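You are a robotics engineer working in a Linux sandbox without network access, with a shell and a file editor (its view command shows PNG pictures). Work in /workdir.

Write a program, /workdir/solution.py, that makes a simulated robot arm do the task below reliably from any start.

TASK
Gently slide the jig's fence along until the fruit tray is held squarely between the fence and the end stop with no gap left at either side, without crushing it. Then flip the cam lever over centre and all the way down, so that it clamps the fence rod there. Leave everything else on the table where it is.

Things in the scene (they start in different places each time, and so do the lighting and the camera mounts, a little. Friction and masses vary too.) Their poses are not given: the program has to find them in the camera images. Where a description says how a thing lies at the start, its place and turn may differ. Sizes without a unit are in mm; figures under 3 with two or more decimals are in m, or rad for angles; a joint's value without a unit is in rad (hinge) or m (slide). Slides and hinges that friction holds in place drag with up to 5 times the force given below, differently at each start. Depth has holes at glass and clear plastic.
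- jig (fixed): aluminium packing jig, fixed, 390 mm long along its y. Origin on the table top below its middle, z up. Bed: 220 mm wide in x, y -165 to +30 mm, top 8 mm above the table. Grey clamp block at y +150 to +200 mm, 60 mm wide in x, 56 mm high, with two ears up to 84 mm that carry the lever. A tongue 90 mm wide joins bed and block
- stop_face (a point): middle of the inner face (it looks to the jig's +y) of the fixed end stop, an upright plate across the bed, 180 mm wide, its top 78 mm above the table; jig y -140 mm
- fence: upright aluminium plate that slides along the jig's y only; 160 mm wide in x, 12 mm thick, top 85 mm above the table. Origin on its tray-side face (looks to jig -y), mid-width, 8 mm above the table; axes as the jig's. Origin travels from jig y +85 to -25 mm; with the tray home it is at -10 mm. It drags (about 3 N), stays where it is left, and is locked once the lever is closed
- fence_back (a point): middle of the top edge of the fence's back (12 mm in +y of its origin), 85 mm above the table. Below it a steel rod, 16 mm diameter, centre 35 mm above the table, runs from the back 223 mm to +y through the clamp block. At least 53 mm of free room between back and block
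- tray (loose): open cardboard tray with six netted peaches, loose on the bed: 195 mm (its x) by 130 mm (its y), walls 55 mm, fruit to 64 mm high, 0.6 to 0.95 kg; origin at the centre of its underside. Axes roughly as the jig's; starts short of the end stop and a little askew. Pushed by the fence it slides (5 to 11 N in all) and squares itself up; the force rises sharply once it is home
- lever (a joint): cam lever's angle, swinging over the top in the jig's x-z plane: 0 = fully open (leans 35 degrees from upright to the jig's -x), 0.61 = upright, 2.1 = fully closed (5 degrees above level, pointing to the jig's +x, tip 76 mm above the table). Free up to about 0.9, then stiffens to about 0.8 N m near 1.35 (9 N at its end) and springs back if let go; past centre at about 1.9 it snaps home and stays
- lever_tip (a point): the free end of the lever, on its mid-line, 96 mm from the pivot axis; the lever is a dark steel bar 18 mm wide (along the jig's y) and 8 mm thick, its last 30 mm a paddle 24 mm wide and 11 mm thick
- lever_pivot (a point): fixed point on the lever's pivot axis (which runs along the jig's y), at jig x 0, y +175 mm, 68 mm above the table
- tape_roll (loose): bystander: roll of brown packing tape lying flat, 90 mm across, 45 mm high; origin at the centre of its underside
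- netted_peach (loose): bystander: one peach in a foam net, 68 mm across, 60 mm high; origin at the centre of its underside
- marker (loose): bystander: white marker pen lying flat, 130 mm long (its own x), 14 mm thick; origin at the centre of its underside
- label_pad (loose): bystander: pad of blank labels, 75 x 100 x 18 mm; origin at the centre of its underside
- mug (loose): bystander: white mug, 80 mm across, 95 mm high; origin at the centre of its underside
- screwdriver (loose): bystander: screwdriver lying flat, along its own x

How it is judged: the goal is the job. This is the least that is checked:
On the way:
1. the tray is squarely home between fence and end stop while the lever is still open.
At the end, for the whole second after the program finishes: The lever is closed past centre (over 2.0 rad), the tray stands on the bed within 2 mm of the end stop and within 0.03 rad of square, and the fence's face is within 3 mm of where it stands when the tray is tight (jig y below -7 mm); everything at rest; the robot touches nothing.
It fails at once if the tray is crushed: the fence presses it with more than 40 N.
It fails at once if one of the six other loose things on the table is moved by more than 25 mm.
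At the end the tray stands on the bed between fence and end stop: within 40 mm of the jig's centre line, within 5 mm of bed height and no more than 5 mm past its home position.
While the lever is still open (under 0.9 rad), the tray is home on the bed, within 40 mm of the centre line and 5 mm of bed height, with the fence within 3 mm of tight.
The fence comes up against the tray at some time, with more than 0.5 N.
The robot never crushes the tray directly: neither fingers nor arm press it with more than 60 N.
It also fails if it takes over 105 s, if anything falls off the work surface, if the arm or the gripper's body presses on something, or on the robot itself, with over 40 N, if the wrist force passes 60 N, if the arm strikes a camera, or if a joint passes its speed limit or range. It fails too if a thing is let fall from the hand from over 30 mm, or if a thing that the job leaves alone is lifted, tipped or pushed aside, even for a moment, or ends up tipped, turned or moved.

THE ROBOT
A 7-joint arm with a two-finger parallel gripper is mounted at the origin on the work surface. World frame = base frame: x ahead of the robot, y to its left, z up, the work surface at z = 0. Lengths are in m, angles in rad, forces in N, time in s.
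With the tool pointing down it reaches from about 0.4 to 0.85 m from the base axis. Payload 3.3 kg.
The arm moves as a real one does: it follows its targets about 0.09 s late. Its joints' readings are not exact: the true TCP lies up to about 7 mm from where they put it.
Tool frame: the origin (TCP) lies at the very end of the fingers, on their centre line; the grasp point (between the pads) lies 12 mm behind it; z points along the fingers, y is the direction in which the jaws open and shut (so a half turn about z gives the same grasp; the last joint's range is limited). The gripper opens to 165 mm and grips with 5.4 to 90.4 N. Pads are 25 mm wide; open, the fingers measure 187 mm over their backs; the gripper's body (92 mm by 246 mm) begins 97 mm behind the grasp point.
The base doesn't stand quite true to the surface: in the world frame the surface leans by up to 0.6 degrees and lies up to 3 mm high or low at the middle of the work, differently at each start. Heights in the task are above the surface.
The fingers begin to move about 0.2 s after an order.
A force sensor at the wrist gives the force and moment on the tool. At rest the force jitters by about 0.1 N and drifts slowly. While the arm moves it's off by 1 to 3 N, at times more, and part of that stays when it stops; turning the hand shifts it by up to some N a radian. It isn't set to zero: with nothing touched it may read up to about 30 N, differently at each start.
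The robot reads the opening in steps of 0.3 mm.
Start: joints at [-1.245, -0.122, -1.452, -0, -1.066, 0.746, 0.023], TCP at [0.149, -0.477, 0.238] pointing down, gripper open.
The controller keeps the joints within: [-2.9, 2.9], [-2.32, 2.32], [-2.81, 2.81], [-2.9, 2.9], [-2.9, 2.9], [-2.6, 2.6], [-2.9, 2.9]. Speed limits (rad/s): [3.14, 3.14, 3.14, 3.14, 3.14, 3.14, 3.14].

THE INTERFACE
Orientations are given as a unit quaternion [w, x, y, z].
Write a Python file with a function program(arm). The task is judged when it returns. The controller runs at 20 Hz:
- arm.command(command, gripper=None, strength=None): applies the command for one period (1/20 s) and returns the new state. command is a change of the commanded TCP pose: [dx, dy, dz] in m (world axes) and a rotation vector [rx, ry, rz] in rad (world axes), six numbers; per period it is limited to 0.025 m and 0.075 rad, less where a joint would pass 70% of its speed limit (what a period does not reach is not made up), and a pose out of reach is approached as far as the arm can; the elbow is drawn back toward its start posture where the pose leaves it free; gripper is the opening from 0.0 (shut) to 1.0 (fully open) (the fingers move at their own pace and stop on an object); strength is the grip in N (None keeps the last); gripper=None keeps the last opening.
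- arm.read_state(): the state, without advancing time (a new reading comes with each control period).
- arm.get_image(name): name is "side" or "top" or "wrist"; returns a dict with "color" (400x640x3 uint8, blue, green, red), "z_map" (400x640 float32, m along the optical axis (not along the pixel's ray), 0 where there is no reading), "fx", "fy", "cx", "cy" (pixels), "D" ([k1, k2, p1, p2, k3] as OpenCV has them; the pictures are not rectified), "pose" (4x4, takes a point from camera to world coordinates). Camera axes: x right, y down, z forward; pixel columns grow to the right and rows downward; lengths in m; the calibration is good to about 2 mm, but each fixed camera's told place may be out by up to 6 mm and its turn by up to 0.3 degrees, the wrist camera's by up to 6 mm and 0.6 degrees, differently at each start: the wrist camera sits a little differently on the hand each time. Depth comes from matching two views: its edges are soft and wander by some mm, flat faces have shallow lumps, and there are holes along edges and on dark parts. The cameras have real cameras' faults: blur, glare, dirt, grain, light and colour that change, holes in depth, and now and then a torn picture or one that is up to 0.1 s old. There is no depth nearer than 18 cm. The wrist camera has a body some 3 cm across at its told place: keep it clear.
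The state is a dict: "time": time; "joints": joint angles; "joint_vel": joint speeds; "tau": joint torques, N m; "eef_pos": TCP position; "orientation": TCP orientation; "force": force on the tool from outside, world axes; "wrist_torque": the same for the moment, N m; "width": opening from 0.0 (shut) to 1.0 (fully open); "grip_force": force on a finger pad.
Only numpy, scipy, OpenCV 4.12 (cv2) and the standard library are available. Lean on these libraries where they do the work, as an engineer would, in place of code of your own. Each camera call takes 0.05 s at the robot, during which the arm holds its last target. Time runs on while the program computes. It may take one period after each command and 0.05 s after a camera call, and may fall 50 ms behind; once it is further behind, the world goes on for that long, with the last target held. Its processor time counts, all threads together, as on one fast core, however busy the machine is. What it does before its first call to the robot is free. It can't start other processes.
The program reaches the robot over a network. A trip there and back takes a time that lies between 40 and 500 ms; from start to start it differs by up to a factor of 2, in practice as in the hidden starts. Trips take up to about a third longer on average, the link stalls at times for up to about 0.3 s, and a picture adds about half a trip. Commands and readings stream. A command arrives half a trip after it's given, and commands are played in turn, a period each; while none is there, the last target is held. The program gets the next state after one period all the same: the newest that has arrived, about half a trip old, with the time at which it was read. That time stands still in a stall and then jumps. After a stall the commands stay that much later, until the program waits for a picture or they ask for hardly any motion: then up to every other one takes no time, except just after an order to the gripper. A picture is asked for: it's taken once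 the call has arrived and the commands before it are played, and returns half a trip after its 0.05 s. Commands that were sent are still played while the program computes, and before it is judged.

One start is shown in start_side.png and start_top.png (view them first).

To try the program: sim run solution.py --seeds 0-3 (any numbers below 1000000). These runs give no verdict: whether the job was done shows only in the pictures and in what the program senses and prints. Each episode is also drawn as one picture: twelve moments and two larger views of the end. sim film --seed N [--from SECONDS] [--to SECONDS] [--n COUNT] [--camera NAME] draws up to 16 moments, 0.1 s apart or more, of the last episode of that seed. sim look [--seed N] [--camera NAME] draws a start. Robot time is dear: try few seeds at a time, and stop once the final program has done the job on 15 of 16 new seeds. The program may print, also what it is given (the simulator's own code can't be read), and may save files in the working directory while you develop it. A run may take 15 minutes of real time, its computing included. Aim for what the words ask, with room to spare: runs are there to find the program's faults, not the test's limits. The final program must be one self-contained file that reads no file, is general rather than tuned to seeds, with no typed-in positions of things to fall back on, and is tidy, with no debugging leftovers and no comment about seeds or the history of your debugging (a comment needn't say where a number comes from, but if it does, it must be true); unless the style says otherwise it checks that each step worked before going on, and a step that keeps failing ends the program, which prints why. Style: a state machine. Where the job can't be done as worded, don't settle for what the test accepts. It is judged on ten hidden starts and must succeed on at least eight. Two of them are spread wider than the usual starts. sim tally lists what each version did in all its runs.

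View /workdir/start_side.png

View /workdir/start_top.png

```bash
cd /workdir; ls -la; sim --help; sim run --help; sim look --help; sim film --help; nproc; python3 -c "import matplotlib; print(matplotlib.__version__)"
```

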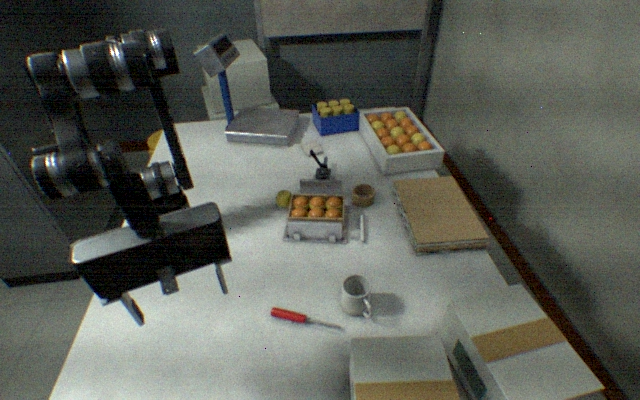

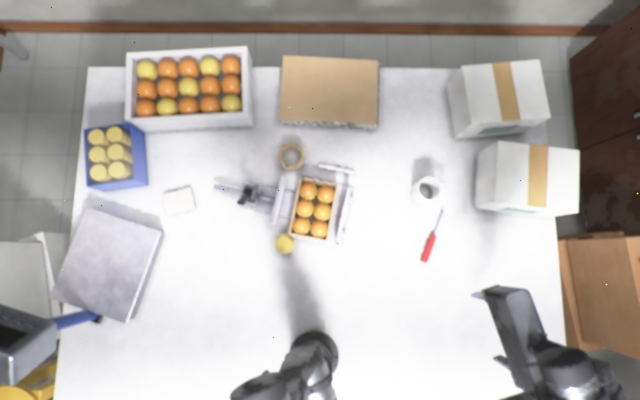

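```text
total 736
drwxr-xr-x  3 agent agent   4096 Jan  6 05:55 .
drwxr-xr-x 23 root  root    4096 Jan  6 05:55 ..
drwxr-xr-x  2 agent agent   4096 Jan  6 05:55 pics
-rw-r--r--  1 agent agent 489681 Jan  1  1970 start_side.png
-rw-r--r--  1 agent agent 246639 Jan  1  1970 start_top.png
usage: sim [-h] {run,look,film,tally} ...

positional arguments:
  {run,look,film,tally}

options:
  -h, --help            show this help message and exit
usage: sim run [-h] [--seeds SEEDS] [--film] program

positional arguments:
  program

options:
  -h, --help     show this help message and exit
  --seeds SEEDS
  --film
usage: sim look [-h] [--seed SEED] [--camera CAMERA]

options:
  -h, --help       show this help message and exit
  --seed SEED
  --camera CAMERA
usage: sim film [-h] [--seed SEED] [--from START] [--to STOP] [--n N]
                [--camera CAMERA]

options:
  -h, --help       show this help message and exit
  --seed SEED
  --from START
  --to STOP
  --n N
  --camera CAMERA
4
Traceback (most recent call last):
  File "<string>", line 1, in <module>
    import matplotlib; print(matplotlib.__version__)
    ^^^^^^^^^^^^^^^^^
ModuleNotFoundError: No module named 'matplotlib'
```

```bash
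cd /workdir; for s in 1 2 3 4 5 6; do sim look --seed $s --camera top; done; sim look --seed 1 --camera wrist; sim look --seed 1; ls -la pics; sim tally; python3 -c "import cv2,scipy,numpy,sys;print(cv2.__version__,scipy.__version__,numpy.__version__,sys.version)"
```

```text
picture: /workdir/pics/look_1.png
picture: /workdir/pics/look_2.png
picture: /workdir/pics/look_3.png
picture: /workdir/pics/look_4.png
picture: /workdir/pics/look_5.png
picture: /workdir/pics/look_6.png
picture: /workdir/pics/look_7.png
picture: /workdir/pics/look_8.png
total 2528
drwxr-xr-x 2 agent agent   4096 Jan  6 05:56 .
drwxr-xr-x 3 agent agent   4096 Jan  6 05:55 ..
-rw-r--r-- 1 agent agent 259947 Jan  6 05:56 look_1.png
-rw-r--r-- 1 agent agent 376470 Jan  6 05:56 look_2.png
-rw-r--r-- 1 agent agent 288131 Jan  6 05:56 look_3.png
-rw-r--r-- 1 agent agent 258707 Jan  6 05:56 look_4.png
-rw-r--r-- 1 agent agent 267117 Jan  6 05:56 look_5.png
-rw-r--r-- 1 agent agent 383306 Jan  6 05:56 look_6.png
-rw-r--r-- 1 agent agent 395831 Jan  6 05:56 look_7.png
-rw-r--r-- 1 agent agent 332848 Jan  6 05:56 look_8.png
no runs yet
4.12.0 1.16.1 2.3.5 3.13.15 (main, Aug  5 2026, 12:25:43) [GCC 15.3.0]
```

```bash
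cd /workdir; python3 -c "
import cv2,numpy as np
im=[cv2.imread(f'pics/look_{i}.png') for i in range(1,9)]
print([i.shape for i in im])
cv2.imwrite('m.png',np.vstack([np.hstack(im[i:i+2]) for i in (0,2,4,6)]))"
```

View /workdir/m.png

```text
[(400, 640, 3), (400, 640, 3), (400, 640, 3), (400, 640, 3), (400, 640, 3), (400, 640, 3), (400, 640, 3), (400, 640, 3)]
```

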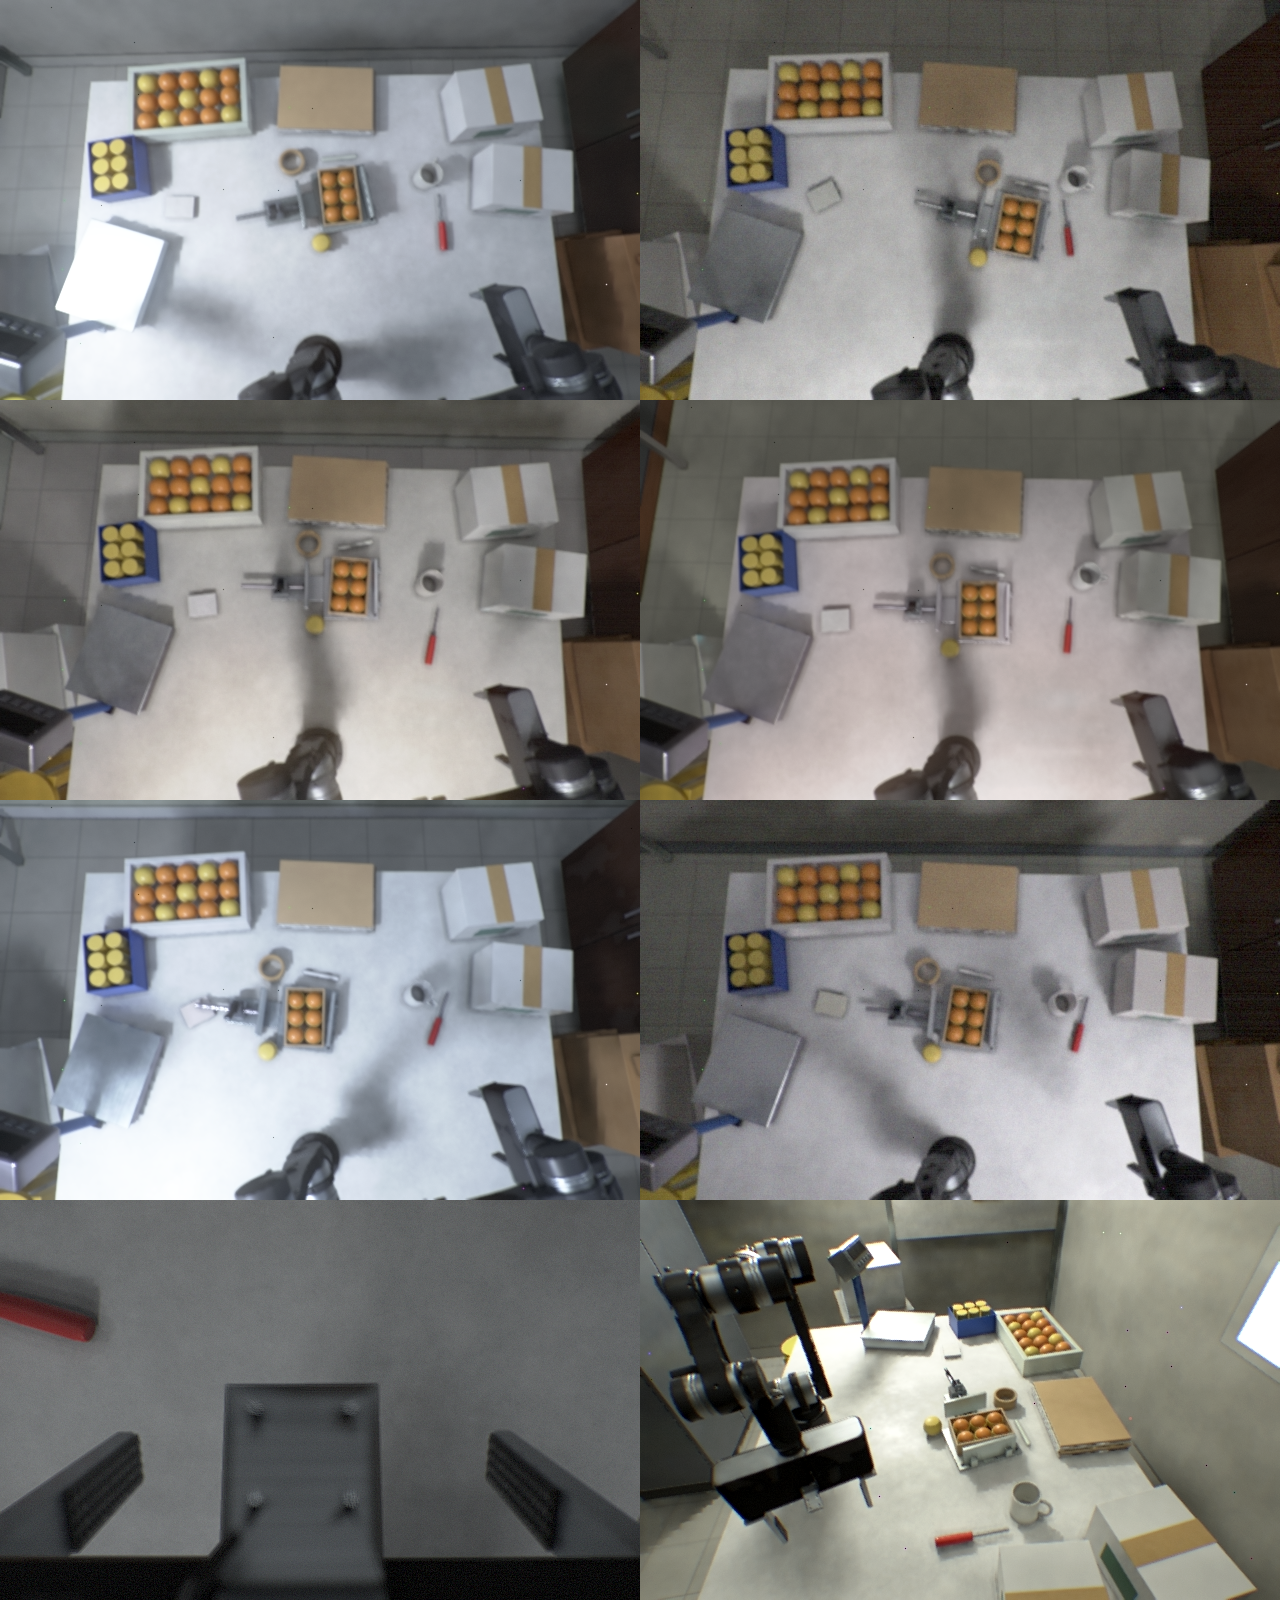

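```bash
cd /workdir; mkdir -p d; cat > p0.py <<'E'
import numpy as np, pickle
from scipy.spatial.transform import Rotation as R
def program(arm):
    np.set_printoptions(precision=4,suppress=True)
    s=arm.read_state(); print(s)
    o={'s':s}
    for n in ('top','side','wrist'):
        im=arm.get_image(n); o[n]=im
        print(n,{k:v for k,v in im.items() if k not in('color','z_map')}, arm.read_state()['time'])
    T=np.eye(4); q=s['orientation']; T[:3,:3]=R.from_quat(q,scalar_first=True).as_matrix(); T[:3,3]=s['eef_pos']
    print(T); print(np.linalg.inv(T)@o['wrist']['pose'])
    pickle.dump(o,open('d/p0.pkl','wb'))
E
sim run p0.py --seeds 1
```

```text
seed 1: ran (3.03 s)
  peaks (forces smoothed over 0.04 s; joint_speed as a share of its limit): {'wrist_N': 0.14, 'joint_speed': 0.0}
  printed:
    {'time': 0.0, 'joints': array([-1.2447, -0.1201, -1.4545,  0.0017, -1.0671,  0.7438,  0.0245]), 'joint_vel': array([-0.0025,  0.0005,  0.0025,  0.0026,  0.0014,  0.0026,  0.0013]), 'tau': array([  1.9408, -22.433 ,  26.5504,  -1.0639,   2.464 ,   0.1233,
             0.0055]), 'eef_pos': array([ 0.1497, -0.4763,  0.2359]), 'orientation': array([-0.0011,  0.5927,  0.8054,  0.0018]), 'force': array([ 1.289 , -8.0584, -3.676 ]), 'wrist_torque': array([-0.0987, -0.0122, -0.0183]), 'grip_force': 0.0, 'width': 1.0008956669087388}
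    top {'fx': 360.225, 'fy': 359.85833333333335, 'cx': 321.23333333333335, 'cy': 200.35000000000002, 'D': array([-0.0533,  0.0613,  0.0001,  0.0002, -0.0203]), 'pose': array([[-0.02  , -0.9881,  0.1523,  0.3426],
           [-0.9998,  0.0202,  0.0002, -0.0158],
           [-0.0032, -0.1523, -0.9883,  1.2672],
           [ 0.    ,  0.    ,  0.    ,  1.    ]])} 0.4
    side {'fx': 359.50000000000006, 'fy': 359.11111111111114, 'cx': 327.5388888888889, 'cy': 200.0, 'D': array([-0.0546,  0.0641,  0.0003, -0.    , -0.0207]), 'pose': array([[ 0.9846, -0.1342,  0.1121,  0.3869],
           [-0.1723, -0.6353,  0.7528, -0.9331],
           [-0.0298, -0.7605, -0.6486,  0.9029],
           [ 0.    ,  0.    ,  0.    ,  1.    ]])} 0.975
    wrist {'fx': 460.33, 'fy': 460.23, 'cx': 321.54, 'cy': 196.64, 'D': array([ 0.007 , -0.0472, -0.0008,  0.0008,  0.0321]), 'pose': array([[-0.9545, -0.2896, -0.0705,  0.1726],
           [-0.2981,  0.9264,  0.2302, -0.5509],
           [-0.0014,  0.2407, -0.9706,  0.4451],
           [ 0.    ,  0.    ,  0.    ,  1.    ]])} 1.5583
    [[-0.2974  0.9548  0.0004  0.1497]
     [ 0.9547  0.2974  0.0041 -0.4763]
     [ 0.0038  0.0016 -1.      0.2359]
     [ 0.      0.      0.      1.    ]]
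    [[-0.0007  0.9715  0.2371 -0.0772]
     [-1.     -0.0007 -0.0004  0.0001]
     [-0.0002 -0.2371  0.9715 -0.2095]
     [ 0.      0.      0.      1.    ]]
1 run
```

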